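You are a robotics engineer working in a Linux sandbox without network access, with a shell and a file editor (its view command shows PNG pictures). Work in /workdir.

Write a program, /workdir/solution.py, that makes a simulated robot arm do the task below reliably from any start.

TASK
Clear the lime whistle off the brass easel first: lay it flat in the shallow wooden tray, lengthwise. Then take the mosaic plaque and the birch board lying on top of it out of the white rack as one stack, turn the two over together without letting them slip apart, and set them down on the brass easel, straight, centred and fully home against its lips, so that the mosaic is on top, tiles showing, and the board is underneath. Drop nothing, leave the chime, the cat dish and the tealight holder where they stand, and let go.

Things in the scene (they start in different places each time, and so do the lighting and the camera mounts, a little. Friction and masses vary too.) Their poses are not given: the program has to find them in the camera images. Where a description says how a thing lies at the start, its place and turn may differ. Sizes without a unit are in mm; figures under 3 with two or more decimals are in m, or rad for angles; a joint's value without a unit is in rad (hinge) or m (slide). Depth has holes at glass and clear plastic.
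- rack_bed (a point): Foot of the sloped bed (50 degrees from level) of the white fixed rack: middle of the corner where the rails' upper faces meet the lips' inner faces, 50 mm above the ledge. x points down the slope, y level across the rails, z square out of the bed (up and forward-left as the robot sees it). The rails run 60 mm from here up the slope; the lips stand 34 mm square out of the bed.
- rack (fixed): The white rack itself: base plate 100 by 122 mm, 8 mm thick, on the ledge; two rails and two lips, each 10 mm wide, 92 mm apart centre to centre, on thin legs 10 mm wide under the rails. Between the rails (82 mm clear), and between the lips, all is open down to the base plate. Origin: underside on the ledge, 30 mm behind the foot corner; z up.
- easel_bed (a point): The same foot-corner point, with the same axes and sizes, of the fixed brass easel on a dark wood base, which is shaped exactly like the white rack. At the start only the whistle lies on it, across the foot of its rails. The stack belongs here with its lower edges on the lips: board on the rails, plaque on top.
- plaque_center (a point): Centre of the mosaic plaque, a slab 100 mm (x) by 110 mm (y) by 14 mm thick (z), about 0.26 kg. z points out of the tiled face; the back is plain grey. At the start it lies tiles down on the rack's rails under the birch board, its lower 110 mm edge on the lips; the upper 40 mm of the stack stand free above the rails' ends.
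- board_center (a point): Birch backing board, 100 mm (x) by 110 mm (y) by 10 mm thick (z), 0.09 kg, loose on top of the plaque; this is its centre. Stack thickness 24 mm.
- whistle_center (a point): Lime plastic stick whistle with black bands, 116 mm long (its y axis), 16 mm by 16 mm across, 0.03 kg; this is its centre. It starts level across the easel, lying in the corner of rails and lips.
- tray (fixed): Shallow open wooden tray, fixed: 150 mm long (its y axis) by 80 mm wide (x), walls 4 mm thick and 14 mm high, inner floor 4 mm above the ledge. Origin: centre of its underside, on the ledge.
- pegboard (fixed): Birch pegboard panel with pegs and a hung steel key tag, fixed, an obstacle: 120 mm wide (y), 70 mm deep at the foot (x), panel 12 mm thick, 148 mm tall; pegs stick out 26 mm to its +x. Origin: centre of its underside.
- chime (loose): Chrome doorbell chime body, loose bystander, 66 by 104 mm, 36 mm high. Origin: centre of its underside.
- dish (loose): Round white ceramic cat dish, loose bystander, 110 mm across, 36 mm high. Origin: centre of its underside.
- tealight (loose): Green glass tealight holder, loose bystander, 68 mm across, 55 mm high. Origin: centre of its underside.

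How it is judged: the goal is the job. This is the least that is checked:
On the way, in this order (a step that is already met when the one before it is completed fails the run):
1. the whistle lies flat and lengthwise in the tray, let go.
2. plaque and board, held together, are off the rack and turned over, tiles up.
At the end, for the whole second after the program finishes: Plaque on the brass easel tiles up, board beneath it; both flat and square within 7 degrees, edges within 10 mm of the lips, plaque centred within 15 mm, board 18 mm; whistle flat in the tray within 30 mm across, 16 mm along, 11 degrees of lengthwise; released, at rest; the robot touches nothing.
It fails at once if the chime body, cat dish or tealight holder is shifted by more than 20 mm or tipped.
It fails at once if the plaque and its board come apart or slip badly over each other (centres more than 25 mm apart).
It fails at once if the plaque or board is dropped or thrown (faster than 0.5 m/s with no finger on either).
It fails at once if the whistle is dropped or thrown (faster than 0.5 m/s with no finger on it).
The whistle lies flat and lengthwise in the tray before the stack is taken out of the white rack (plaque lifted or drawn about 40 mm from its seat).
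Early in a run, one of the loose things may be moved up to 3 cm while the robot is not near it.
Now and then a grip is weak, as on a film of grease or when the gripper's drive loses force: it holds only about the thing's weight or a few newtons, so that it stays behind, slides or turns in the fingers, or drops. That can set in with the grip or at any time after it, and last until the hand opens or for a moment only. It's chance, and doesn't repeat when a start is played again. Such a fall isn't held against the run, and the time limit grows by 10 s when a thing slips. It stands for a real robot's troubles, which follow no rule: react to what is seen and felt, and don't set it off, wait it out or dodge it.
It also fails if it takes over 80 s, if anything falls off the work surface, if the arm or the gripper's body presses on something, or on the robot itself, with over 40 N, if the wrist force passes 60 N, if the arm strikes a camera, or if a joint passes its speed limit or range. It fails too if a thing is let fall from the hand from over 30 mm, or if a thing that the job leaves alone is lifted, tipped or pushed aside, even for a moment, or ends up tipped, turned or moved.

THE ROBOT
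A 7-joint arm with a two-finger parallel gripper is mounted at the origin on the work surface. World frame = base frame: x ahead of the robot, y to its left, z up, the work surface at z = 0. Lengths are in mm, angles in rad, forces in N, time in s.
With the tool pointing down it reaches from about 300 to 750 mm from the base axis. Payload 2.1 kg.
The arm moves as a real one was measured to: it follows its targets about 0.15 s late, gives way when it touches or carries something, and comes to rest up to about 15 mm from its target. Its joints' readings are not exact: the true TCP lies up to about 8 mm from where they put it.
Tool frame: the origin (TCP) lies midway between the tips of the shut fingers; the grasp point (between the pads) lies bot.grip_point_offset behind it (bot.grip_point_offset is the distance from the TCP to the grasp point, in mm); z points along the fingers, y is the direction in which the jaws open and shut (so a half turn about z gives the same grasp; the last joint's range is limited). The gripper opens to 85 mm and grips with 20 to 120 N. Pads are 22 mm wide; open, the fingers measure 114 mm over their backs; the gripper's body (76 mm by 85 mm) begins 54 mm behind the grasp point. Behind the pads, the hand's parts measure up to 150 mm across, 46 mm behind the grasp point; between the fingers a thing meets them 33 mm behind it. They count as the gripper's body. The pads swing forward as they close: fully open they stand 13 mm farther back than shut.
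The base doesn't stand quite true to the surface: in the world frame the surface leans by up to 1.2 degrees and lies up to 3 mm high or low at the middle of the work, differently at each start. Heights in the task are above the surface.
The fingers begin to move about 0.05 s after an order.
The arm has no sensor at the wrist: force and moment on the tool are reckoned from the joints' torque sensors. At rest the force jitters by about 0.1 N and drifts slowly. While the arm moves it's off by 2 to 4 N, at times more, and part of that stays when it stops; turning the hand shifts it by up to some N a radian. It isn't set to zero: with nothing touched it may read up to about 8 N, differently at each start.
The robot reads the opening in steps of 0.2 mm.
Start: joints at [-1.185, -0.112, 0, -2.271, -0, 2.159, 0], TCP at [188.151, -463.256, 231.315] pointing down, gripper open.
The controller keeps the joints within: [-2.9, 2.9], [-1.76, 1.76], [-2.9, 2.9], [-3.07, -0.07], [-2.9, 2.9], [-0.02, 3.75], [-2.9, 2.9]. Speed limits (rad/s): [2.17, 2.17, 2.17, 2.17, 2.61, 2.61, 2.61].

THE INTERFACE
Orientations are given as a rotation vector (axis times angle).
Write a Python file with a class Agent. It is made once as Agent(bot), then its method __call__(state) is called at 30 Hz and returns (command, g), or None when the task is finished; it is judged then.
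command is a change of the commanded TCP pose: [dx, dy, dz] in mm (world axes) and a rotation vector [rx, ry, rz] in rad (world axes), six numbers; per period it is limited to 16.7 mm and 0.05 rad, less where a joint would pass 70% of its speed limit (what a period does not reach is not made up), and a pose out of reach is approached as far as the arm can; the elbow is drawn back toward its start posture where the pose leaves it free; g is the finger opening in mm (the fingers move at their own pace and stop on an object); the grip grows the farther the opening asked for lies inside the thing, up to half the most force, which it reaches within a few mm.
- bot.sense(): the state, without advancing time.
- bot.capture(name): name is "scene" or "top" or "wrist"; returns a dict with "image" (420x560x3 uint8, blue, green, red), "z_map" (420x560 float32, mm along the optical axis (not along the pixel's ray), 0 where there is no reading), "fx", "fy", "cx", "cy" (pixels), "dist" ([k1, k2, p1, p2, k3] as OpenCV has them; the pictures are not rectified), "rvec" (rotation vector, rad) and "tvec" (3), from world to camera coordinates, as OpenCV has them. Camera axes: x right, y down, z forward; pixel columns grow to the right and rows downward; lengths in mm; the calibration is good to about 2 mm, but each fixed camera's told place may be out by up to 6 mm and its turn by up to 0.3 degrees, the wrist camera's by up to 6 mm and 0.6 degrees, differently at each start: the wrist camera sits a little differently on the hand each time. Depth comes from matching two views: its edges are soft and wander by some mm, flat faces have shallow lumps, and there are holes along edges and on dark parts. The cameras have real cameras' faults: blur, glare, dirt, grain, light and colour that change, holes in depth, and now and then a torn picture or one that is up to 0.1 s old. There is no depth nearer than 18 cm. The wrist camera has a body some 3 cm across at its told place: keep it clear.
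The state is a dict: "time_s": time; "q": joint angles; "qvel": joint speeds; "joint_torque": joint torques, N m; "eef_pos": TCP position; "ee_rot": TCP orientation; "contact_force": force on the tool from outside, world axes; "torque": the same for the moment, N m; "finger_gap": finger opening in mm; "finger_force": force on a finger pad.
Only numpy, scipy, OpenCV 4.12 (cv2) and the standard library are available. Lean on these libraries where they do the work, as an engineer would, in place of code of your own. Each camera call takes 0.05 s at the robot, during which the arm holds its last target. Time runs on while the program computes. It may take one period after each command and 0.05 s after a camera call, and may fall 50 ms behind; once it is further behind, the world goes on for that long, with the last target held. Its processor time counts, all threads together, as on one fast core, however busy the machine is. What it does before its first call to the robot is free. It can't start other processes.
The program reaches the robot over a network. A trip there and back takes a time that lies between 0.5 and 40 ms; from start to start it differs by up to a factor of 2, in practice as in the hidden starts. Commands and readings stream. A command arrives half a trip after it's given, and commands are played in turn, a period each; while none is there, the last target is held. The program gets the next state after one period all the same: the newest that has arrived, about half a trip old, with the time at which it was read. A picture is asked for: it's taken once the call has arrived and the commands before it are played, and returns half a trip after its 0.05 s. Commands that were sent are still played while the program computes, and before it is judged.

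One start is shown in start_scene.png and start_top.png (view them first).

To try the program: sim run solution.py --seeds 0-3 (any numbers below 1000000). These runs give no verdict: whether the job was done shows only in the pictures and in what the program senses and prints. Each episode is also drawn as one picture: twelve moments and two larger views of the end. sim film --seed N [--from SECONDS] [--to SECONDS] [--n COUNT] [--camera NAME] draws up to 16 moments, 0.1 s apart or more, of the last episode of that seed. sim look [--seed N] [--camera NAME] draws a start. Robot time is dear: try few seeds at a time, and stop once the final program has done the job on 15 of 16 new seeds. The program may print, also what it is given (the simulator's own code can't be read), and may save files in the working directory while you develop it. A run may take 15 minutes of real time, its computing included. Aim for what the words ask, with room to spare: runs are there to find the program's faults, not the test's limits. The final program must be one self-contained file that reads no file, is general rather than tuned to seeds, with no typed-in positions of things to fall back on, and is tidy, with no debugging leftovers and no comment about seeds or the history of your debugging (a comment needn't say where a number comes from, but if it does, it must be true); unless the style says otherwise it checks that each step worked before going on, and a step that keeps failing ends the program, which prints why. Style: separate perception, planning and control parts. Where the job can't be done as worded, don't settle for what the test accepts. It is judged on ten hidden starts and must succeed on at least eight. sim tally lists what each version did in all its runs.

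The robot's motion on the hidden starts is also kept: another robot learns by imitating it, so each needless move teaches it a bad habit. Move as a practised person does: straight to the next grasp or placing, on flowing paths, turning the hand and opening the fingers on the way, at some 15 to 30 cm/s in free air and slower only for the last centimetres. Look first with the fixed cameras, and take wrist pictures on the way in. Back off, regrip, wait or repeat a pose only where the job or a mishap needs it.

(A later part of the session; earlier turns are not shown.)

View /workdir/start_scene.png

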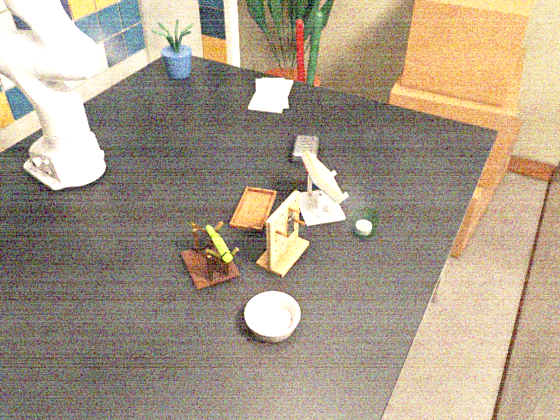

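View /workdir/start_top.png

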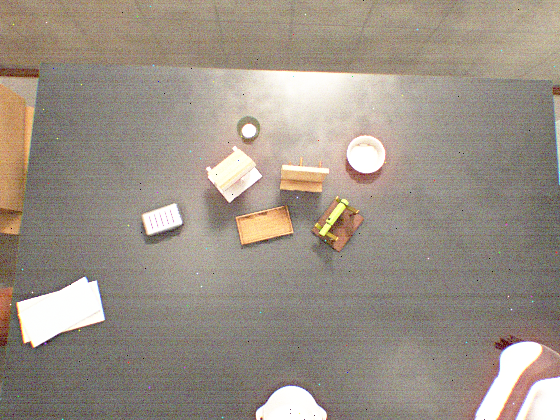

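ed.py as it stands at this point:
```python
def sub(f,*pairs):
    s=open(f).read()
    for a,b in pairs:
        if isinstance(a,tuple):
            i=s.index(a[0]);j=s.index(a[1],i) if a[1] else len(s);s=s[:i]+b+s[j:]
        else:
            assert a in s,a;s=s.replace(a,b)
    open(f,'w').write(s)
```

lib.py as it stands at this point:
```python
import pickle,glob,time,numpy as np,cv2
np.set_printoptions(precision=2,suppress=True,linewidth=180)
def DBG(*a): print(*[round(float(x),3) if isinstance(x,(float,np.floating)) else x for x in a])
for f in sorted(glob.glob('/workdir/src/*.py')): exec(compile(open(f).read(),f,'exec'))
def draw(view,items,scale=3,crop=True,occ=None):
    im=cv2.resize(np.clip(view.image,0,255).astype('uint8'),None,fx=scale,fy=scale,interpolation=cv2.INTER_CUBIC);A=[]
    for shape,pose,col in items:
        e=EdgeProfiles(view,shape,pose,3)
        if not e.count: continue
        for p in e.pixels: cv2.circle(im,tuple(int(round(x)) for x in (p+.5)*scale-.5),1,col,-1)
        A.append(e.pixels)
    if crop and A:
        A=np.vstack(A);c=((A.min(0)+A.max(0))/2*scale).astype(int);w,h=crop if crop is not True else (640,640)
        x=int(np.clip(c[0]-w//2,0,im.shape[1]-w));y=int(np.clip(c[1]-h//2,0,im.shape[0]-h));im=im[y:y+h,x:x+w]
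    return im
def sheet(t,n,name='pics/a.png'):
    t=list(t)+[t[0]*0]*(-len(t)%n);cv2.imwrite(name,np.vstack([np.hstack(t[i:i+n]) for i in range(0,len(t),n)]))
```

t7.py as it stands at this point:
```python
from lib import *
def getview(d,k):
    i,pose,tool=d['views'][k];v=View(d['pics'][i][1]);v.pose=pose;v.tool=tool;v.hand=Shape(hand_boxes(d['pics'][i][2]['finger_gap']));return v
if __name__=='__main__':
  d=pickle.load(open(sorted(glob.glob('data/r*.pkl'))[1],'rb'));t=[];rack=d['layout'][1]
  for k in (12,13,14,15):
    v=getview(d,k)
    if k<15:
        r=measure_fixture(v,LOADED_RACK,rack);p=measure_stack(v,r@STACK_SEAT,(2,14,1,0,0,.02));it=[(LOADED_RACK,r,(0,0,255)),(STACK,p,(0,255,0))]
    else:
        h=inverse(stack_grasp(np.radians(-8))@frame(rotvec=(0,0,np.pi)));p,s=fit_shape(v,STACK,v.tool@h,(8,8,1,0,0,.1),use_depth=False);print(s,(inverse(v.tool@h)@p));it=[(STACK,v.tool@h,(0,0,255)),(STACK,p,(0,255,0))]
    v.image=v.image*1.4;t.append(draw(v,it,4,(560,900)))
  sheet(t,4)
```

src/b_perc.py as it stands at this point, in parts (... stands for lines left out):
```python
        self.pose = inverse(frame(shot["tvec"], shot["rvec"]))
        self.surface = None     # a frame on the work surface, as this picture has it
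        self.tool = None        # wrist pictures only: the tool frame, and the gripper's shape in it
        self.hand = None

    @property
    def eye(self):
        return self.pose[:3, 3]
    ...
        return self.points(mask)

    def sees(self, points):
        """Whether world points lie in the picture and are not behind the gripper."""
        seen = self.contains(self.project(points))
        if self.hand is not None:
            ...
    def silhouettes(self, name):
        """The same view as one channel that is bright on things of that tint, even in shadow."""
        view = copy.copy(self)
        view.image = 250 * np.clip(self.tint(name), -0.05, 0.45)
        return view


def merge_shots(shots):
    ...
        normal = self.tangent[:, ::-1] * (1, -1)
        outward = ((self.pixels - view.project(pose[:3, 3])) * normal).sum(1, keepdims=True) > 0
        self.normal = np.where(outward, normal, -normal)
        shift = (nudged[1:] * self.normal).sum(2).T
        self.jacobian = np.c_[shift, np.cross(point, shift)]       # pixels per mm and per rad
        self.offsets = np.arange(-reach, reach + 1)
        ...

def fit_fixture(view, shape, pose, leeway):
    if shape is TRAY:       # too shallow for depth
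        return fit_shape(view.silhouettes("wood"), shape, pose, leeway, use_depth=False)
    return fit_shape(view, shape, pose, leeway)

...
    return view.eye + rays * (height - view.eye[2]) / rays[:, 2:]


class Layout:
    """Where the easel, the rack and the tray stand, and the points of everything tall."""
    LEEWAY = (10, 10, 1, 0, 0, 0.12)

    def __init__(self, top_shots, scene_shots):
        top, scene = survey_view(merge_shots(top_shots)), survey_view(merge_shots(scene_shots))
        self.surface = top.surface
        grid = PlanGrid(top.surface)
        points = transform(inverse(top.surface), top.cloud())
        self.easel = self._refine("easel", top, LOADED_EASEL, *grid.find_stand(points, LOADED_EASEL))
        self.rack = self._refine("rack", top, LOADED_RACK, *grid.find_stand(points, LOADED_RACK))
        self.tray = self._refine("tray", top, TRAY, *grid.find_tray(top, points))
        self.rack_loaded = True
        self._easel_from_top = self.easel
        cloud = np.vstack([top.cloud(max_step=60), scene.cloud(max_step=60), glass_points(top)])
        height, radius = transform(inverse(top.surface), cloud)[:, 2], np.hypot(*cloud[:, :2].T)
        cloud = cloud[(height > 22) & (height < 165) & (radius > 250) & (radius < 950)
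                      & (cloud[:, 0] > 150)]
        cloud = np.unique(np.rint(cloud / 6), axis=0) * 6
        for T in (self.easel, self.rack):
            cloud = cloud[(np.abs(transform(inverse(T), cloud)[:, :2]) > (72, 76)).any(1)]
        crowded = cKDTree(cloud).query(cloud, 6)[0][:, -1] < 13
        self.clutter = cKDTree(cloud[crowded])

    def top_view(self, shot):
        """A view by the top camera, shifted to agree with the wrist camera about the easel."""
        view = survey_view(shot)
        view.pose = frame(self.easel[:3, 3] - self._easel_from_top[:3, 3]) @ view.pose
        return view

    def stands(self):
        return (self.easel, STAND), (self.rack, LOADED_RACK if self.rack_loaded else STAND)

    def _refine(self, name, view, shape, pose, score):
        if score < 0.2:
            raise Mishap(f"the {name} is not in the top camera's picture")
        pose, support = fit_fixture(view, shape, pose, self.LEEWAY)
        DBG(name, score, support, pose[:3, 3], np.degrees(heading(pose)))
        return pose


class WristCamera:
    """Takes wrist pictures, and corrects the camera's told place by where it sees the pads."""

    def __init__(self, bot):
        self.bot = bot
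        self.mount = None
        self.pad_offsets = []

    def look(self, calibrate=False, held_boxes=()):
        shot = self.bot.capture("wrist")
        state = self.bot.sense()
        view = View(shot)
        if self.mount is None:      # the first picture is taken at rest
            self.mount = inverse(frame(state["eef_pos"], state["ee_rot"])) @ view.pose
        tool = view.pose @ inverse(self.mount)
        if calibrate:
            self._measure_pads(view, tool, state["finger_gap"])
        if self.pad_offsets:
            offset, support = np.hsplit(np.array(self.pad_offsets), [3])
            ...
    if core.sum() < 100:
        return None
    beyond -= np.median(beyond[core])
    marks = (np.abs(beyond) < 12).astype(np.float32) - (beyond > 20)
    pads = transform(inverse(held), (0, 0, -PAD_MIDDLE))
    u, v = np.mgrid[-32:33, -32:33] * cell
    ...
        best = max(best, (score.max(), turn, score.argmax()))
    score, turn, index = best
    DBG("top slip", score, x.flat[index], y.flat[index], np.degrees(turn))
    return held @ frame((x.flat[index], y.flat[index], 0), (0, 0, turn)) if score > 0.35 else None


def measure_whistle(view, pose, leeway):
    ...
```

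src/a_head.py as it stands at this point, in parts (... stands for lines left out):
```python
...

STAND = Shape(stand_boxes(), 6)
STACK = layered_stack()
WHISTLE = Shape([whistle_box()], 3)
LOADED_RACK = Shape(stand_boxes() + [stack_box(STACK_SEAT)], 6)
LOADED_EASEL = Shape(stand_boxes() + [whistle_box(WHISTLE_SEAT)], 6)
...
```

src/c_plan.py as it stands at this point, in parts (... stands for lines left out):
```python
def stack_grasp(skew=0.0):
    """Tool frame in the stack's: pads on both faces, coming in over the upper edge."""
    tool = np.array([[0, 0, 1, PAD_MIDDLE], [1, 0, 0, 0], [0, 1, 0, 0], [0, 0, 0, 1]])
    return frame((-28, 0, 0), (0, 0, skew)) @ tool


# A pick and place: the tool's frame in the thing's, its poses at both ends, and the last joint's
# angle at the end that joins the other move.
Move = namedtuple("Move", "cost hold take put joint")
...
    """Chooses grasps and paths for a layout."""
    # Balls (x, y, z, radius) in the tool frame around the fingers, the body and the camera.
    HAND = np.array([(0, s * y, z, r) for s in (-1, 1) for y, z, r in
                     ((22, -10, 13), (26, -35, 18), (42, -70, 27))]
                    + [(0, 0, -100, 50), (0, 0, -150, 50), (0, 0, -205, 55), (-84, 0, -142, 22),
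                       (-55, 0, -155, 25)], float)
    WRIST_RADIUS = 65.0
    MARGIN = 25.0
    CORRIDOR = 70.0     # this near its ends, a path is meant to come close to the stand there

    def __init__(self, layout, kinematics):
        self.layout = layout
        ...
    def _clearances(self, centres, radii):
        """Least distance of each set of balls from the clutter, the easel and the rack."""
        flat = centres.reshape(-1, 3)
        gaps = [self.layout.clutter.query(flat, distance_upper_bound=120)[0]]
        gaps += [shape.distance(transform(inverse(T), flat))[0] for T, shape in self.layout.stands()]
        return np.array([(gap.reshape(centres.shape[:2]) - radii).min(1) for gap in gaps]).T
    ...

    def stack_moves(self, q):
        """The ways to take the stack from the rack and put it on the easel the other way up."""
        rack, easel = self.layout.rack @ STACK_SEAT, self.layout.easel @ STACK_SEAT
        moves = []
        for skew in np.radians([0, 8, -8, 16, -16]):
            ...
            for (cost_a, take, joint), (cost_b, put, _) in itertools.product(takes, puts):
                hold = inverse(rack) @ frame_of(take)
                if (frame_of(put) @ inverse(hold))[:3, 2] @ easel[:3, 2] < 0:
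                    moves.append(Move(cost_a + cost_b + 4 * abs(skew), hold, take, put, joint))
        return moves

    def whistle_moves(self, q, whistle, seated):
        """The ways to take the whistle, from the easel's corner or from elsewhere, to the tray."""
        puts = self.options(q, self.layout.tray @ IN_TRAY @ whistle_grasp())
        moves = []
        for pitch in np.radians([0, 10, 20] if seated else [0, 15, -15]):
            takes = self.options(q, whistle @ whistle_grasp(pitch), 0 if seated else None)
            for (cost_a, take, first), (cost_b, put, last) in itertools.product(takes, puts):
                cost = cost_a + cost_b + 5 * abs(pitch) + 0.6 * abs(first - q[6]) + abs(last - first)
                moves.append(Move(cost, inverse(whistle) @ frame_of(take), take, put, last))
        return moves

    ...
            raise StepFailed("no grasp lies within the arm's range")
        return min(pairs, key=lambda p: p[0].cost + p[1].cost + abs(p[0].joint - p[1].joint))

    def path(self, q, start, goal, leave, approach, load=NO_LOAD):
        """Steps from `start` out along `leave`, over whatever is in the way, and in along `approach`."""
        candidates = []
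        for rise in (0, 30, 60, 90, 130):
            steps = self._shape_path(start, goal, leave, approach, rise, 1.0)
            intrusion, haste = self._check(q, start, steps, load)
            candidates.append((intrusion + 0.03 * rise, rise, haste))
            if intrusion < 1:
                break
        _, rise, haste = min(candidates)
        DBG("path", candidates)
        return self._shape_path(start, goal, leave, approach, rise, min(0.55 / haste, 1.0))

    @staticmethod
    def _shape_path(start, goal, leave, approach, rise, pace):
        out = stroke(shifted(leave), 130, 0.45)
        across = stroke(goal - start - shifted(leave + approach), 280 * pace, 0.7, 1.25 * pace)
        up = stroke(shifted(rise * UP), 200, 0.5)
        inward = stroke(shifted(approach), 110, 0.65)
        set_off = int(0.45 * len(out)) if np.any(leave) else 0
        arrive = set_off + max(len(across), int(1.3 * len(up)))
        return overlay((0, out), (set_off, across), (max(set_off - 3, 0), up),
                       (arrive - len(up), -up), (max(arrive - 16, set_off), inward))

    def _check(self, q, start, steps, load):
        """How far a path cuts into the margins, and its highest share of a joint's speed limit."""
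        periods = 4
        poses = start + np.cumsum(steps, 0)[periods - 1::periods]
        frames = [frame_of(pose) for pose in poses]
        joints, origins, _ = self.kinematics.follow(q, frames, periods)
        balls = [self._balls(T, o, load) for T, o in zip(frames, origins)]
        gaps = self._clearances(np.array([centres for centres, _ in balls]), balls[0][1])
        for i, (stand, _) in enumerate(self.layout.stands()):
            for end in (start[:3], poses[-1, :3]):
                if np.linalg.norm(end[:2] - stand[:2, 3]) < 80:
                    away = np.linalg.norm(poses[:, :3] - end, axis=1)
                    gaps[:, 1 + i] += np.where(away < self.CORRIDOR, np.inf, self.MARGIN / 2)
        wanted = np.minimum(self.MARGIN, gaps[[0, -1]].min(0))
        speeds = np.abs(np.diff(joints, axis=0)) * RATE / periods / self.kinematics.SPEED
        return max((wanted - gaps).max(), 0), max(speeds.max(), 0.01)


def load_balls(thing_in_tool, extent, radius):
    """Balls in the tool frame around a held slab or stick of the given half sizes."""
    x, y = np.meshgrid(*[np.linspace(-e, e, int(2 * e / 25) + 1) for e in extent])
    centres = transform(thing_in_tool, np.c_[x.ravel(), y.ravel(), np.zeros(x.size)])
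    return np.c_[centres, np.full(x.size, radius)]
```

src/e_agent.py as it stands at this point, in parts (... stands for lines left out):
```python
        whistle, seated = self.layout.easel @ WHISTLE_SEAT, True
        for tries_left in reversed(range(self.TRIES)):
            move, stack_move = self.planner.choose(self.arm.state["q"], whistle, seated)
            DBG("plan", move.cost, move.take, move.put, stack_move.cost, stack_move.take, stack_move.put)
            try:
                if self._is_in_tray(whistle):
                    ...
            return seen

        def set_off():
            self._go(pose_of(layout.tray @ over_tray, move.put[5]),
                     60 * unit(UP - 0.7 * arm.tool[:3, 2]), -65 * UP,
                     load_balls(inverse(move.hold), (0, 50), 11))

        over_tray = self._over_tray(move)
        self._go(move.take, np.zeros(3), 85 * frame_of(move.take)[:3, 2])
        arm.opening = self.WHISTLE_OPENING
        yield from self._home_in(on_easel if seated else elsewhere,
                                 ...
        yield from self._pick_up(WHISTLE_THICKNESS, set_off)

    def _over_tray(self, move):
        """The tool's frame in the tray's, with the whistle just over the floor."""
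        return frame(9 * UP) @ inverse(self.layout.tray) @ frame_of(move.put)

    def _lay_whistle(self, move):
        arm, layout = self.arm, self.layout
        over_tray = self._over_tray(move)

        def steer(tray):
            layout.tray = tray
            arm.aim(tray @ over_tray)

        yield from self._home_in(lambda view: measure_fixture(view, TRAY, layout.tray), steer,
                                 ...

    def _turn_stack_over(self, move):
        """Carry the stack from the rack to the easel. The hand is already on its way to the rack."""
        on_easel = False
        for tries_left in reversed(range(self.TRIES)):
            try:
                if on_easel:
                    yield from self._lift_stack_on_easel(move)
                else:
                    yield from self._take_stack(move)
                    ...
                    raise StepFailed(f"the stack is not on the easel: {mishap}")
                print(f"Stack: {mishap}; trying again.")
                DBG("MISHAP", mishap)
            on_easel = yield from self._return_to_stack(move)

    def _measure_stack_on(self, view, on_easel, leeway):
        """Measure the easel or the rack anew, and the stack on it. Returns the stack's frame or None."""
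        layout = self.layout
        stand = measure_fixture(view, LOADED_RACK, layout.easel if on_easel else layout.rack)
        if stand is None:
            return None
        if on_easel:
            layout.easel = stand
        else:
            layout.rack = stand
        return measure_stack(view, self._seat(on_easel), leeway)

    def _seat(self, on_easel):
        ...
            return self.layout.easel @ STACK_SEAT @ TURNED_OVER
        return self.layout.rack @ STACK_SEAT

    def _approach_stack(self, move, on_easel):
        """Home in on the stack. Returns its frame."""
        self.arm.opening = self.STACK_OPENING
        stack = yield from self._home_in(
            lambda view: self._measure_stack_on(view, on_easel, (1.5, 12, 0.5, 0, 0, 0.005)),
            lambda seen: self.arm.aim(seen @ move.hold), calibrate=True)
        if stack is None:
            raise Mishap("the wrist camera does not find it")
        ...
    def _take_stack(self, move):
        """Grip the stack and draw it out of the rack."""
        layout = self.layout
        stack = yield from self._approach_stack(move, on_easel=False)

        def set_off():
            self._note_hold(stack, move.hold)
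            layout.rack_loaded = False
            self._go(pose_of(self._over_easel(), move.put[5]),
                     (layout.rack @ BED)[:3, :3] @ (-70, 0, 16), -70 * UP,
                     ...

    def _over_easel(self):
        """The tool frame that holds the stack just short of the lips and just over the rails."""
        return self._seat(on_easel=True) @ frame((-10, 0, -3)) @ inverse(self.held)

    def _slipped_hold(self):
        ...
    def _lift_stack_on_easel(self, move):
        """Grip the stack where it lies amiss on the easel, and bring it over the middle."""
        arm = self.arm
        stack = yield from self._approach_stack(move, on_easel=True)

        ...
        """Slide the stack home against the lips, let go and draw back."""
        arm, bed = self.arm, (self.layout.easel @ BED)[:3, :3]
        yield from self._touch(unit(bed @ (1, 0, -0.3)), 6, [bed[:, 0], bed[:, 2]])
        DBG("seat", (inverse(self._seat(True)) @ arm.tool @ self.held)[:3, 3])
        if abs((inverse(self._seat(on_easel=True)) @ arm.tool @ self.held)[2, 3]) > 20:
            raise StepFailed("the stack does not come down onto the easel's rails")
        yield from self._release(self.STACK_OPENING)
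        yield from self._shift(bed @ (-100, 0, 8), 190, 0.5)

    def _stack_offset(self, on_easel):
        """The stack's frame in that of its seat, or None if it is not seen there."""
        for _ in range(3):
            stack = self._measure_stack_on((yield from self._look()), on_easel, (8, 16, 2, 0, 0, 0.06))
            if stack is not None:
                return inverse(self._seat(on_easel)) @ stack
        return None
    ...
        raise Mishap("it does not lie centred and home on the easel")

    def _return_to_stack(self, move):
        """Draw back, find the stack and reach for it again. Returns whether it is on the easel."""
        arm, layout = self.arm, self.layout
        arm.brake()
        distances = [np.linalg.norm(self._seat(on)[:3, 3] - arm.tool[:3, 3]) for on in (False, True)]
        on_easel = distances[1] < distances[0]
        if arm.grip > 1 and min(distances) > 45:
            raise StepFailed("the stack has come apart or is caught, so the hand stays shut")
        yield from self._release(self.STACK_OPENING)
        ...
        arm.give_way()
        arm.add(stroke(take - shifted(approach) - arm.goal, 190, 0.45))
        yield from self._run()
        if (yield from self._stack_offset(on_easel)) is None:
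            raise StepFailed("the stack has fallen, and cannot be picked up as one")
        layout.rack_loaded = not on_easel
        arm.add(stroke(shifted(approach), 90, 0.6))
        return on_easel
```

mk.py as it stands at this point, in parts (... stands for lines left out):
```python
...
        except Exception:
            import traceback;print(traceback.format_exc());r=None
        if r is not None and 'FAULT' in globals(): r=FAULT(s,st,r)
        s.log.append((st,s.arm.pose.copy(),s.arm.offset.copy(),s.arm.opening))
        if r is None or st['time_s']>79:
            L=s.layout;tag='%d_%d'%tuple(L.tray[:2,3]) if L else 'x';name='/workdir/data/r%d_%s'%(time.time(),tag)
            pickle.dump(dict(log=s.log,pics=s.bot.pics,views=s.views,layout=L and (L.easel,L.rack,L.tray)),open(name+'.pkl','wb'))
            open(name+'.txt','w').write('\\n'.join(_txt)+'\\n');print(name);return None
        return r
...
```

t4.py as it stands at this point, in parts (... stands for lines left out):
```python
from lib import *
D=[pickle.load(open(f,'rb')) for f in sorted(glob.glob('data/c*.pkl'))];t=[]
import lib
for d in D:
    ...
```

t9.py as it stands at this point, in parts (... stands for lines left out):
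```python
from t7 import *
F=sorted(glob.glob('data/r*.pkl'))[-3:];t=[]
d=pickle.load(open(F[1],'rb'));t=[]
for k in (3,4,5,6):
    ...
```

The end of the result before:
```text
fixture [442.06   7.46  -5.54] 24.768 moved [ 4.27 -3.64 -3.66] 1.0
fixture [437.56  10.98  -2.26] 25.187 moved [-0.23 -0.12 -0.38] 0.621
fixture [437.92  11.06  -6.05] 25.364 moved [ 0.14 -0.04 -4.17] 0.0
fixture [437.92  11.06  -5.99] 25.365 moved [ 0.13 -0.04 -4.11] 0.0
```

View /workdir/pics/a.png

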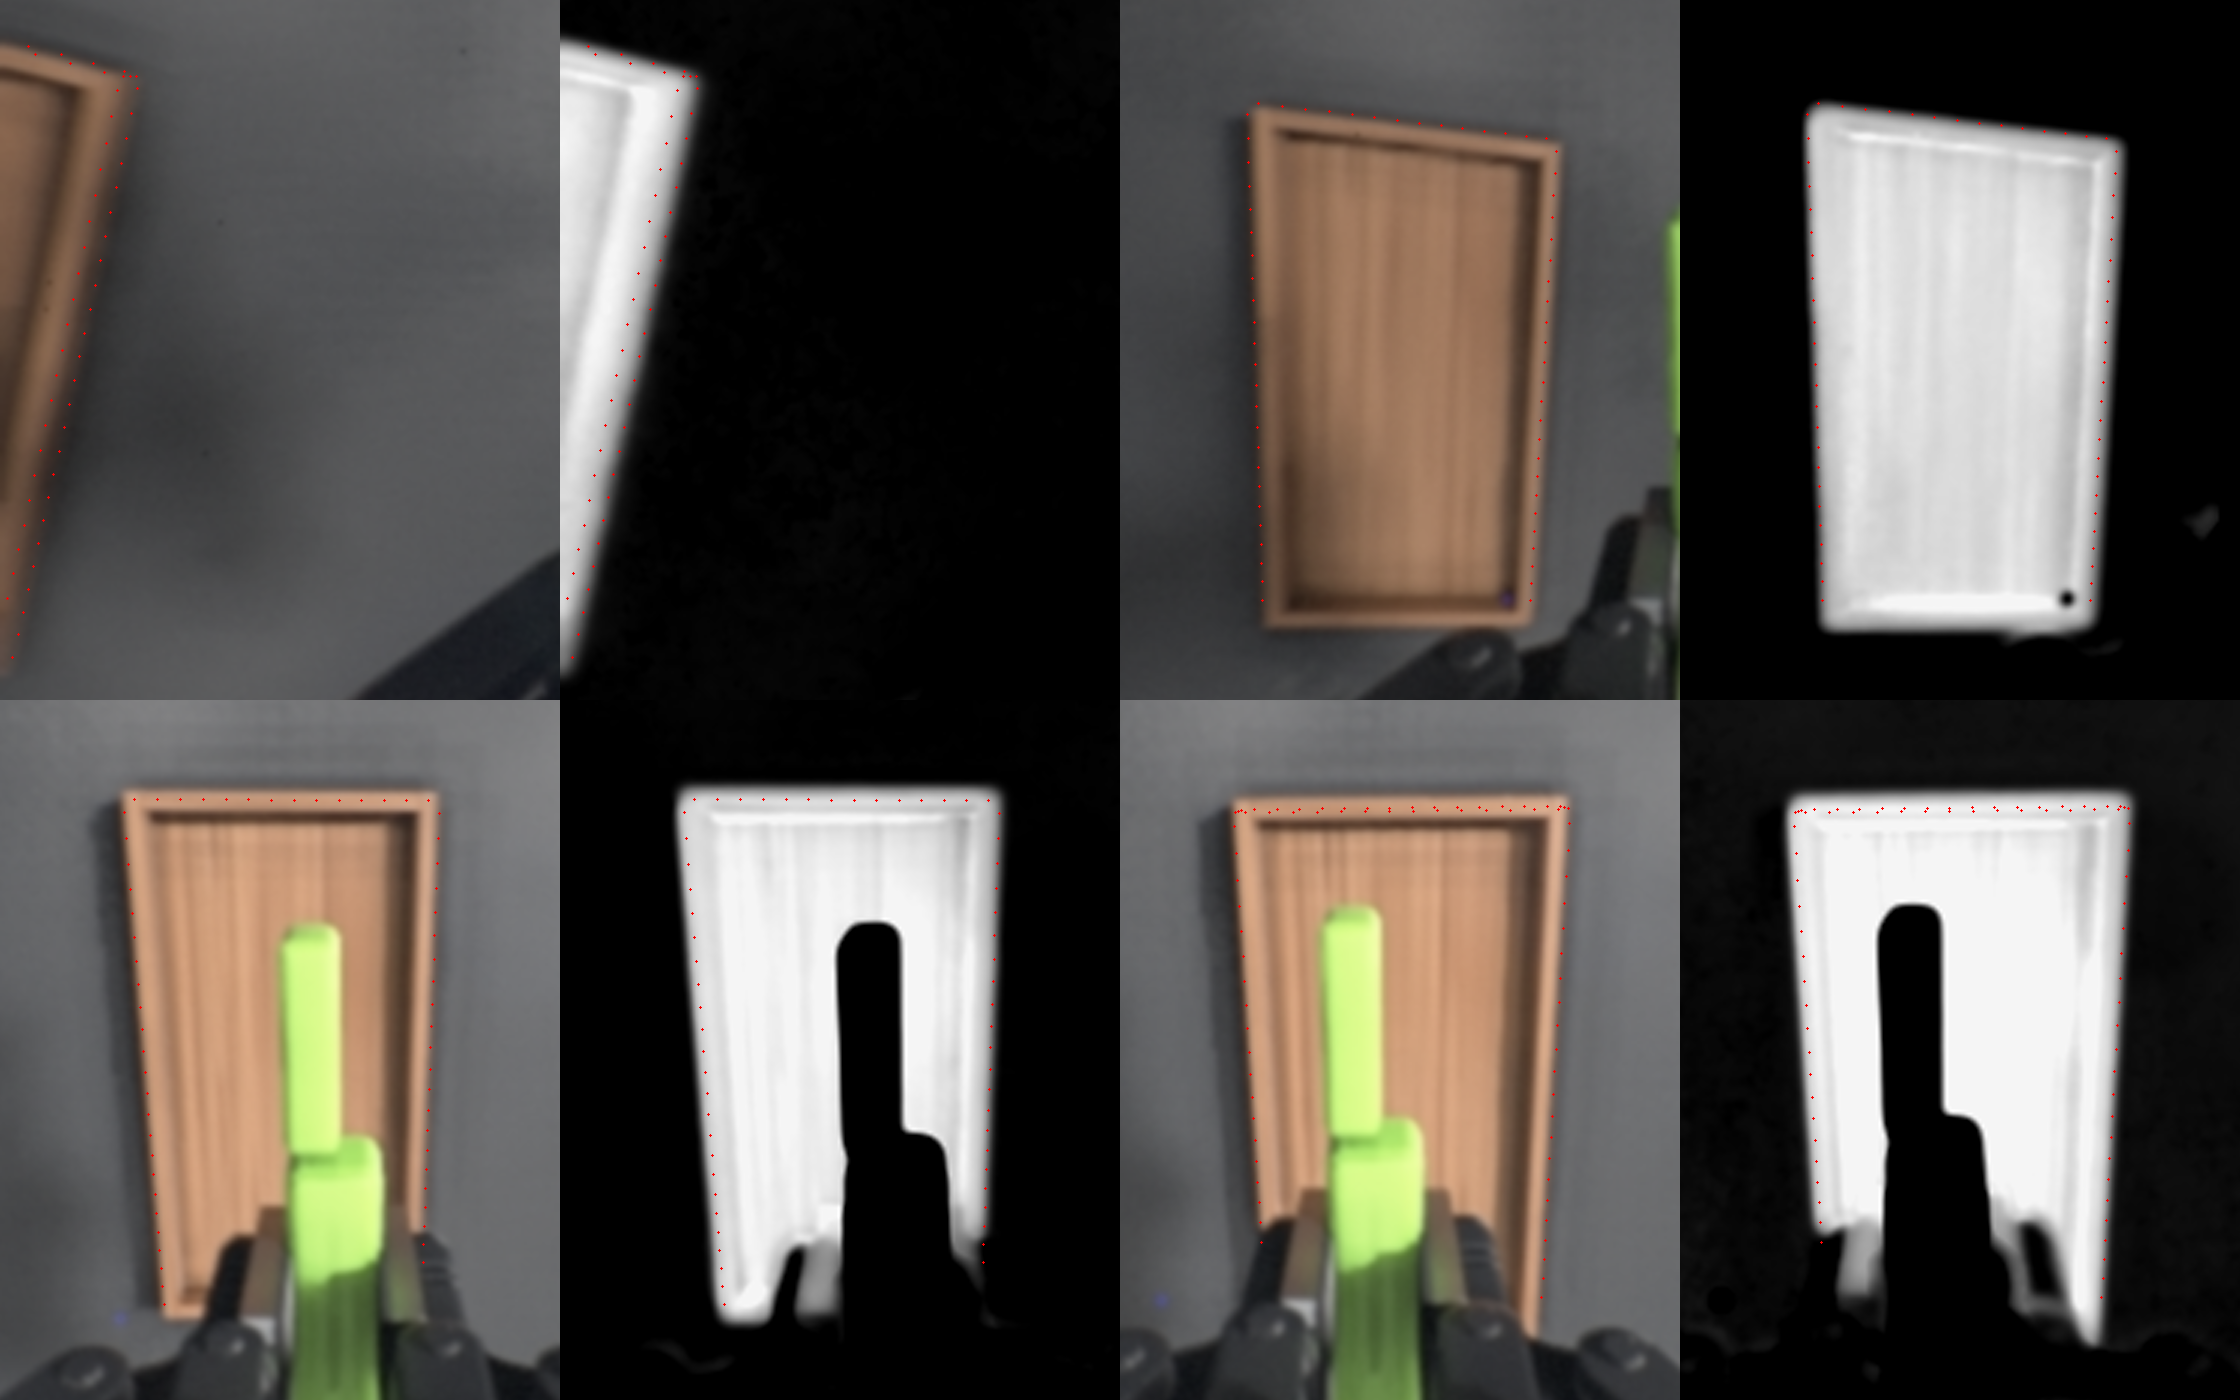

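```bash
cd /workdir; python3 - <<'E'
from ed import sub
sub('src/b_perc.py',
("        self.hand = None\n","        self.hand = None\n        self.bleed = 0.0        # how far outlines lie outside the things, in pixels\n"),
("-0.05, 0.45)\n","-0.05, 0.45)\n        view.bleed = 2.0\n"),
("        shift = (nudged[1:]","        self.pixels += view.bleed * self.normal\n        shift = (nudged[1:]"),
("        return fit_shape(view.silhouettes(\"wood\"), shape, pose, leeway, use_depth=False)",
 "        return fit_shape(view.silhouettes(\"wood\"), shape, pose, np.multiply(leeway, (1, 1, 0, 0, 0, 1)),\n                         use_depth=False)"),
(('        """Whether world points lie in the picture','    def tint'),'''        """Whether world points lie in the picture and are not behind the gripper or the arm."""
        pixels = self.project(points)
        seen = self.contains(pixels)
        if self.hand is not None:
            to_tool = inverse(self.tool)
            return seen & ~self.hand.hides(transform(to_tool, points), transform(to_tool, self.eye))
        u, v = np.rint(pixels[seen]).astype(int).T
        nearer_by = transform(inverse(self.pose), points[seen])[:, 2] - self.depth[v, u]
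        seen[seen] = (self.depth[v, u] == 0) | (nearer_by < 60)
        return seen

'''),
("(np.abs(beyond) < 12).astype(np.float32) - (beyond > 20)","((beyond > -12) & (beyond < 7)).astype(np.float32) - (beyond > 15)"),
('''    return held @ frame((x.flat[index], y.flat[index], 0), (0, 0, turn)) if score > 0.35 else None
''','''    if score < 0.25:
        return None
    rough = tool @ held @ frame((x.flat[index], y.flat[index], 0), (0, 0, turn))
    seen, support = fit_shape(view, TILES, rough, (10, 6, 0, 0, 0, 0.04), use_depth=False)
    seen = inverse(tool) @ (seen if support > 0.6 else rough)
    DBG("top fine", (inverse(held) @ seen)[:3, 3], np.degrees(heading(inverse(held) @ seen)), support)
    return seen
'''),
(('class Layout:','class WristCamera'),'''class Layout:
    """Where the easel, the rack and the tray stand, and the points of everything else that is tall.

    The top camera's frames are out by some mm, much alike for all. Each wrist measurement replaces
    one frame, and its `drift` from the surveyed place is passed on to what is not yet measured.
    """

    def __init__(self, top_shots, scene_shots):
        top, scene = survey_view(merge_shots(top_shots)), survey_view(merge_shots(scene_shots))
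        self.surface = top.surface
        grid = PlanGrid(top.surface)
        points = transform(inverse(top.surface), top.cloud())
        self.surveyed = {}
        for name, shape, (pose, score) in (
                ("easel", LOADED_EASEL, grid.find_stand(points, LOADED_EASEL)),
                ("rack", LOADED_RACK, grid.find_stand(points, LOADED_RACK)),
                ("tray", TRAY, grid.find_tray(top, points))):
            if score < 0.3:
                raise Mishap(f"the top camera does not find the {name}")
            self.surveyed[name], support = fit_fixture(top, shape, pose, (10, 10, 1, 0, 0, 0.12))
            DBG(name, score, support, self.surveyed[name][:3, 3], np.degrees(heading(self.surveyed[name])))
        self.measured = {}
        self.drift = np.zeros(3)
        self.rack_loaded = True
        self._clutter = self._find_clutter(top, scene)

    def _find_clutter(self, top, scene):
        cloud = np.vstack([top.cloud(max_step=60), scene.cloud(max_step=60), glass_points(top)])
        height, radius = transform(inverse(self.surface), cloud)[:, 2], np.hypot(*cloud[:, :2].T)
        cloud = cloud[(height > 22) & (height < 165) & (radius > 250) & (radius < 950)
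                      & (cloud[:, 0] > 150)]
        cloud = np.unique(np.rint(cloud / 6), axis=0) * 6
        for stand, _ in self.stands():
            cloud = cloud[(np.abs(transform(inverse(stand), cloud)[:, :2]) > (72, 76)).any(1)]
        crowded = cKDTree(cloud).query(cloud, 6)[0][:, -1] < 13
        return cKDTree(cloud[crowded])

    def __getitem__(self, name):
        return self.measured.get(name, frame(self.drift) @ self.surveyed[name])

    def __setitem__(self, name, T):
        self.measured[name] = T
        self.drift = T[:3, 3] - self.surveyed[name][:3, 3]

    def stands(self):
        return (self["easel"], STAND), (self["rack"], LOADED_RACK if self.rack_loaded else STAND)

    def clutter_distance(self, points):
        return self._clutter.query(points - self.drift, distance_upper_bound=120)[0]

    def top_view(self, shot):
        """A view by the top camera, shifted to agree with the latest wrist measurement."""
        view = survey_view(shot)
        view.pose = frame(self.drift) @ view.pose
        return view


'''))
sub('src/a_head.py',("WHISTLE = Shape","TILES = Shape([box((-50, 50), (-55, 55), (-12, -11))], 4)\nWHISTLE = Shape"))
sub('src/c_plan.py',
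("self.layout.clutter.query(flat, distance_upper_bound=120)[0]","self.layout.clutter_distance(flat)"),
("self.layout.rack @ STACK_SEAT, self.layout.easel @","self.layout[\"rack\"] @ STACK_SEAT, self.layout[\"easel\"] @"),
("self.layout.tray @ IN_TRAY @ whistle_grasp())","tray @ IN_TRAY @ whistle_grasp())"),
('to the tray."""\n','to the tray."""\n        tray = self.layout["tray"]\n'),
("Move(cost_a + cost_b + 4 * abs(skew), hold, take, put, joint))","Move(cost_a + cost_b + 4 * abs(skew), hold, take[5],\n                                      STACK_SEAT @ TURNED_OVER @ hold, put[5], joint))"),
("Move(cost, inverse(whistle) @ frame_of(take), take, put, last))","Move(cost, inverse(whistle) @ frame_of(take), take[5],\n                                  inverse(tray) @ frame_of(put), put[5], last))"),
(("# A pick and place","NO_LOAD ="),'''# A pick and place: the tool's frame in the thing's and its turn for taking, its frame in the
# fixture's and its turn for putting, and the last joint's angle where it joins the other move.
Move = namedtuple("Move", "cost hold take_turn put put_turn joint")

'''),
("((22, -10, 13), (26, -35, 18), (42, -70, 27))","((14, -8, 12), (33, -10, 12), (30, -35, 18), (42, -70, 27))"),
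("    MARGIN = 25.0\n    CORRIDOR = 70.0     # this near its ends, a path is meant to come close to the stand there\n","    MARGIN = 28.0\n"),
(("    def path(","def load_balls"),'''    def path(self, q, start, goal, leave, approach, load=NO_LOAD):
        """Steps from `start` out along `leave`, over what is in the way, and in along `approach`."""
        candidates = []
        for rise in (0, 30, 55, 80, 120):
            steps = self._shape_path(start, goal, leave, approach, rise, 1.0)
            intrusion, haste = self._check(q, start, steps, ((start, leave), (goal, -approach)), load)
            candidates.append((intrusion + 0.06 * rise, rise, haste))
            if intrusion < 1.5:
                break
        _, rise, haste = min(candidates)
        DBG("path", np.array(candidates).tolist() and np.array(candidates).ravel())
        return self._shape_path(start, goal, leave, approach, rise, min(0.55 / haste, 1.0))

    @staticmethod
    def _shape_path(start, goal, leave, approach, rise, pace):
        out = stroke(shifted(leave), 130, 0.45)
        across = stroke(goal - start - shifted(leave + approach), 280 * pace, 0.7, 1.25 * pace)
        up = stroke(shifted(rise * UP), 180, 0.5)
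        inward = stroke(shifted(approach), 110, 0.65)
        set_off = len(out) // 2 if np.any(leave) else 0
        arrive = set_off + max(len(across), len(up))
        descent = 6 if rise else 0      # come down only once the way across is nearly made
        return overlay((0, out), (set_off, across), (max(set_off - 4, 0), up),
                       (arrive + descent - len(up), -up), (max(arrive + descent - 16, set_off), inward))

    def _check(self, q, start, steps, lanes, load):
        """How far a path cuts into the margins, and its highest share of a joint's speed limit.

        A lane is a pose and a line from it, along which the hand is meant to pass close to a stand.
        The margin to that stand grows with the distance from the lane.
        """
        periods = 3
        poses = start + np.cumsum(steps, 0)[periods - 1::periods]
        frames = [frame_of(pose) for pose in poses]
        joints, origins, _ = self.kinematics.follow(q, frames, periods)
        balls = [self._balls(T, o, load) for T, o in zip(frames, origins)]
        gaps = self._clearances(np.array([centres for centres, _ in balls]), balls[0][1])
        wanted = np.tile(np.minimum(self.MARGIN, gaps[[0, -1]].min(0)), (len(poses), 1))
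        for i, (stand, _) in enumerate(self.layout.stands()):
            ends = [(end, line) for end, line in lanes if np.linalg.norm(end[:2] - stand[:2, 3]) < 80]
            if ends:
                astray = np.min([self._distance_from_lane(poses, *lane) for lane in ends], 0)
                wanted[:, 1 + i] = np.where(astray < 10, -np.inf, np.minimum(astray - 10, self.MARGIN))
        speeds = np.abs(np.diff(joints, axis=0)) * RATE / periods / self.kinematics.SPEED
        return np.linalg.norm(np.maximum(wanted - gaps, 0)), max(speeds.max(), 0.01)

    @staticmethod
    def _distance_from_lane(poses, end, line):
        offset = poses[:, :3] - end[:3]
        sideways = offset - np.outer(np.maximum(offset @ unit(line), 0), unit(line))
        return np.linalg.norm(sideways, axis=1) + 50 * np.linalg.norm(poses[:, 3:] - end[3:], axis=1)


'''),
("    return frame((-28, 0, 0), (0, 0, skew)) @ tool","    return frame((-28, 0, 0), (0, 0, skew)) @ tool"))
import re
s=open('src/e_agent.py').read()
s=re.sub(r'layout\.(easel|rack|tray)\b(?!_)',r'layout["\1"]',s)
open('src/e_agent.py','w').write(s)
sub('src/e_agent.py',
('DBG("plan", move.cost, move.take, move.put, stack_move.cost, stack_move.take, stack_move.put)','DBG("plan", move.cost, move.take_turn, move.put_turn, stack_move.cost, stack_move.take_turn, stack_move.put_turn, np.degrees(np.arcsin([move.hold[2, 2], stack_move.hold[1, 2]])))'),
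('pose_of(layout["tray"] @ over_tray, move.put[5])','pose_of(self._over_tray(move), move.put_turn)'),
('''        over_tray = self._over_tray(move)
        self._go(move.take, np.zeros(3), 85 * frame_of(move.take)[:3, 2])''','''        grasp = whistle @ move.hold
        self._go(pose_of(grasp, move.take_turn), np.zeros(3), 85 * grasp[:3, 2])'''),
('''"""The tool's frame in the tray's, with the whistle just over the floor."""
        return frame(9 * UP) @ inverse(self.layout["tray"]) @ frame_of(move.put)''','''"""The tool frame that holds the whistle just over the tray's floor."""
        return frame(9 * UP) @ self.layout["tray"] @ move.put'''),
("        over_tray = self._over_tray(move)\n",""),("arm.aim(tray @ over_tray)","arm.aim(self._over_tray(move))"),
('self._go(move.take, leave, 85 * (self.layout["rack"] @ BED)[:3, 0])','seat = self._seat("rack")\n        self._go(pose_of(seat @ move.hold, move.take_turn), leave, 85 * seat[:3, 0])'),
("move.put[5]","move.put_turn"),
("        on_easel = False\n",'        stand = "rack"\n'),("                if on_easel:\n                    yield",'                if stand == "easel":\n                    yield'),
("on_easel = yield from self._return_to_stack(move)","stand = yield from self._return_to_stack(move)"),
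(("    def _measure_stack_on","    def _approach_stack"),'''    def _seat(self, stand):
        """The stack's frame when it is fully home on the "easel" or in the "rack"."""
        seat = self.layout[stand] @ STACK_SEAT
        return seat @ TURNED_OVER if stand == "easel" else seat

    def _measure_stack(self, view, stand, leeway):
        """Measure a stand anew, and the stack on it. Returns the stack's frame or None."""
        seen = measure_fixture(view, LOADED_RACK, self.layout[stand])
        if seen is None:
            return None
        self.layout[stand] = seen
        return measure_stack(view, self._seat(stand), leeway)

'''),
("_measure_stack_on(view, on_easel","_measure_stack(view, stand"),("_measure_stack_on((yield from self._look()), on_easel","_measure_stack((yield from self._look()), stand"),
("_approach_stack(self, move, on_easel)","_approach_stack(self, move, stand)"),("on_easel=False",'"rack"'),("on_easel=True",'"easel"'),("self._seat(True)",'self._seat("easel")'),
("_stack_offset(self, on_easel)","_stack_offset(self, stand)"),
('''        distances = [np.linalg.norm(self._seat(on)[:3, 3] - arm.tool[:3, 3]) for on in (False, True)]
        on_easel = distances[1] < distances[0]
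        if arm.grip > 1 and min(distances) > 45:''','''        distance, stand = min((np.linalg.norm(self._seat(name)[:3, 3] - arm.tool[:3, 3]), name)
                              for name in ("rack", "easel"))
        if arm.grip > 1 and distance > 45:'''),
("self._seat(on_easel)","self._seat(stand)"),("_stack_offset(on_easel)","_stack_offset(stand)"),("not on_easel",'stand == "rack"'),("return on_easel","return stand"),
("Returns whether it is on the easel.","Returns the stand it is on."),
("lambda seen: self.arm.aim(seen @ move.hold), calibrate=True)","lambda seen: self.arm.aim(frame(1.5 * (self.layout[stand] @ BED)[:3, 2]) @ seen @ move.hold),\n            calibrate=True)"))
sub('mk.py',("s.arm.opening))","s.arm.opening));s.cmd.append((s.arm.commanded,s.arm.directions))"),("s.log=[];","s.log=[];s.cmd=[];"),("L.tray[:2,3]","L['tray'][:2,3]"),("layout=L and (L.easel,L.rack,L.tray)","cmd=s.cmd,layout=L and (L['easel'],L['rack'],L['tray'])"))
sub('src/c_plan.py',('np.array(candidates).tolist() and ',''))
E
cat > t4.py <<'E'
from lib import *
D=[pickle.load(open(f,'rb')) for f in sorted(glob.glob('data/c*.pkl'))];t=[]
import lib
for d in D:
    L=Layout(d['top'],d['scene']);q=d['st']['q'];K=Kinematics(q);P=Planner(L,K);t0=time.process_time()
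    w=L['easel']@WHISTLE_SEAT;m,s=P.choose(q,w,True);p=pose_of(K.forward(q)[0]);print(time.process_time()-t0)
    def go(goal,leave,app,load=NO_LOAD):
        global q,p
        t0=time.process_time();st=P.path(q,p,goal,leave,app,load);dt=time.process_time()-t0;Q=K.follow(q,[frame_of(x) for x in p+np.cumsum(st,0)],1)[0];q=Q[-1];p=goal
        print('      T %.1f cpu %.2f room %.2f vmax %d'%(len(st)/30,dt,K.room(Q).min(),np.linalg.norm(st[:,:3],axis=1).max()*30),q)
    g=w@m.hold;go(pose_of(g,m.take_turn),np.zeros(3),85*g[:3,2])
    go(pose_of(L['tray']@m.put,m.put_turn),60*unit(UP-.7*g[:3,2]),-65*UP,load_balls(inverse(m.hold),(0,50),11))
    seat=L['rack']@STACK_SEAT;go(pose_of(seat@s.hold,s.take_turn),75*UP,85*seat[:3,0]);L.rack_loaded=False
    go(pose_of(L['easel']@STACK_SEAT@frame((-10,0,3))@TURNED_OVER@s.hold,s.put_turn),seat[:3,:3]@(-70,0,16),-70*UP,load_balls(inverse(s.hold),(42,47),14))
E
OMP_NUM_THREADS=1 python3 t4.py | grep -vE "^(easel|rack|tray)"
cat > t9.py <<'E'
from t7 import *
F=sorted(glob.glob('data/r*.pkl'))[-3:];t=[]
d=pickle.load(open(F[1],'rb'));t=[]
for k in (3,4,5,6):
    v=getview(d,k);r=measure_fixture(v,TRAY,d['layout'][2])
E
python3 t9.py
```

```text
0.12411483200000006
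path [0.   0.   0.22]
      T 3.2 cpu 0.02 room 0.70 vmax 275 [-0.7   0.34  0.29 -2.31  0.97  2.37 -0.79]
path [27.06  0.    0.34  1.8  30.    0.3 ]
      T 3.8 cpu 0.05 room 0.44 vmax 194 [-0.02  0.22  0.26 -2.59 -0.14  2.81 -1.37]
path [0.   0.   0.29]
      T 4.2 cpu 0.02 room 0.45 vmax 126 [ 0.35  0.24  0.12 -2.31  1.69  2.75 -0.31]
path [ 8.01  0.    0.41  1.8  30.    0.4 ]
      T 4.4 cpu 0.05 room 0.44 vmax 215 [-0.26  0.1  -0.19 -2.49  1.33  2.41  2.11]
0.14139483200000003
path [0.51 0.   0.24]
      T 4.3 cpu 0.03 room 0.47 vmax 278 [-0.1   0.58  0.4  -1.99  1.34  2.9  -0.44]
path [16.97  0.    0.55  1.8  30.    0.52]
      T 3.0 cpu 0.04 room 0.42 vmax 273 [-0.    0.2   0.02 -2.64 -0.01  2.86  1.19]
path [84.55  0.    0.32 24.11 30.    0.31  3.3  55.    0.31]
      T 4.4 cpu 0.08 room 0.41 vmax 255 [-0.51  0.19 -0.12 -2.36  1.03  2.24  2.34]
path [ 4.73  0.    0.41  1.8  30.    0.41]
      T 4.6 cpu 0.06 room 0.45 vmax 206 [-0.06  0.36  0.29 -2.13  1.32  2.79 -0.37]
0.13717132099999985
path [0.   0.   0.29]
      T 3.1 cpu 0.02 room 0.57 vmax 275 [-0.65  0.24  0.23 -2.44  1.19  2.47 -0.8 ]
path [30.3   0.    0.33  1.8  30.    0.28]
      T 3.9 cpu 0.05 room 0.46 vmax 194 [-0.08  0.27  0.19 -2.51 -0.14  2.76 -1.42]
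path [0.   0.   0.31]
      T 3.7 cpu 0.03 room 0.55 vmax 163 [ 0.12  0.48  0.29 -2.    1.04  2.63 -0.3 ]
path [14.33  0.    0.38  8.83 30.    0.38  3.49 55.    0.38]
      T 5.0 cpu 0.09 room 0.21 vmax 250 [-0.4   0.07 -0.13 -2.48  1.06  2.32  2.44]
0.13304247700000005
path [0.  0.  0.3]
      T 4.6 cpu 0.03 room 0.24 vmax 278 [ 0.26  0.42  0.34 -2.24  0.15  2.93  0.96]
path [32.03  0.    0.18  1.8  30.    0.22]
      T 2.9 cpu 0.03 room 0.77 vmax 279 [ 0.16  0.39  0.02 -2.28 -0.    2.66  1.28]
path [46.13  0.    0.34  6.36 30.    0.33  3.3  55.    0.33]
      T 4.4 cpu 0.10 room 0.55 vmax 259 [-0.8   0.51 -0.02 -1.87  0.81  2.06  2.32]
path [0.   0.   0.42]
      T 4.4 cpu 0.03 room 0.52 vmax 274 [ 0.11  0.21  0.43 -2.35  1.46  2.77 -0.32]
0.14149682600000002
path [0.  0.  0.3]
      T 3.0 cpu 0.02 room 0.63 vmax 277 [-0.73  0.3   0.24 -2.38  1.17  2.45 -0.81]
path [14.18  0.    0.4   1.8  30.    0.36]
      T 3.8 cpu 0.05 room 0.59 vmax 193 [-0.01  0.44  0.18 -2.2  -0.14  2.64 -1.21]
path [24.34  0.    0.36  1.8  30.    0.31]
      T 4.1 cpu 0.05 room 0.36 vmax 220 [ 0.38  0.1   0.09 -2.5   1.72  2.67 -0.42]
path [ 8.53  0.    0.41  1.8  30.    0.42]
      T 4.7 cpu 0.06 room 0.30 vmax 214 [-0.29  0.05 -0.21 -2.57  1.52  2.53  2.1 ]
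0.14880230599999944
path [0.   0.   0.34]
      T 4.6 cpu 0.03 room 0.20 vmax 277 [ 0.3   0.38  0.31 -2.3   0.05  3.01  1.21]
path [26.99  0.    0.16  1.8  30.    0.23]
      T 3.3 cpu 0.05 room 0.66 vmax 279 [-0.01  0.37 -0.01 -2.33  0.05  2.7   1.25]
path [80.69  0.    0.3  22.82 30.    0.29  3.3  55.    0.28]
      T 4.5 cpu 0.09 room 0.28 vmax 255 [-0.55  0.4   0.03 -2.09  1.21  2.48  2.49]
path [0.16 0.   0.4 ]
      T 4.6 cpu 0.04 room 0.33 vmax 222 [ 0.31  0.16  0.31 -2.39  1.74  2.85 -0.42]
0.1635192080000003
path [0.   0.   0.26]
      T 4.7 cpu 0.04 room 0.38 vmax 278 [ 0.12  0.58  0.42 -1.98  1.29  2.88 -0.41]
path [22.79  0.    0.73  1.8  30.    0.69]
      T 3.7 cpu 0.04 room 0.39 vmax 197 [ 0.24  0.18  0.04 -2.67  0.02  2.86  2.16]
path [52.46  0.    0.44 11.78 30.    0.45  3.3  55.    0.45]
      T 3.9 cpu 0.09 room 0.38 vmax 275 [-0.67  0.49 -0.09 -1.9   0.84  2.02  2.39]
path [0.37 0.   0.41]
      T 4.5 cpu 0.03 room 0.45 vmax 241 [-0.02  0.4   0.5  -2.13  1.19  2.82 -0.31]
0.17624034199999983
path [0.   0.   0.26]
      T 3.4 cpu 0.03 room 0.80 vmax 277 [-0.77  0.79  0.36 -1.61  0.61  2.31 -0.35]
path [83.75  0.    0.66 54.26 30.    0.62 35.8  55.    0.59  4.8  80.    0.56]
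      T 3.0 cpu 0.09 room 0.50 vmax 272 [-0.4   0.24  0.17 -2.56 -0.12  2.78  1.15]
path [0.   0.   0.34]
      T 3.8 cpu 0.03 room 0.29 vmax 190 [ 0.12  0.27  0.28 -2.29  1.4   2.71  2.48]
path [62.65  0.    0.53 50.22 30.    0.54 33.78 55.    0.55  4.8  80.    0.55]
      T 4.4 cpu 0.14 room 0.21 vmax 261 [-0.69  0.77  0.17 -1.42  0.62  1.95 -0.32]
fixture [441.58   5.77  -5.53] 24.75 moved [ 3.8  -5.33 -3.65] 1.0
fixture [438.34   9.38  -5.91] 25.251 moved [ 0.55 -1.72 -4.03] 1.0
fixture [436.28  11.89  -6.1 ] 25.236 moved [-1.5   0.79 -4.22] 0.908
fixture [436.21  13.02  -6.05] 25.375 moved [-1.58  1.92 -4.17] 0.984
```

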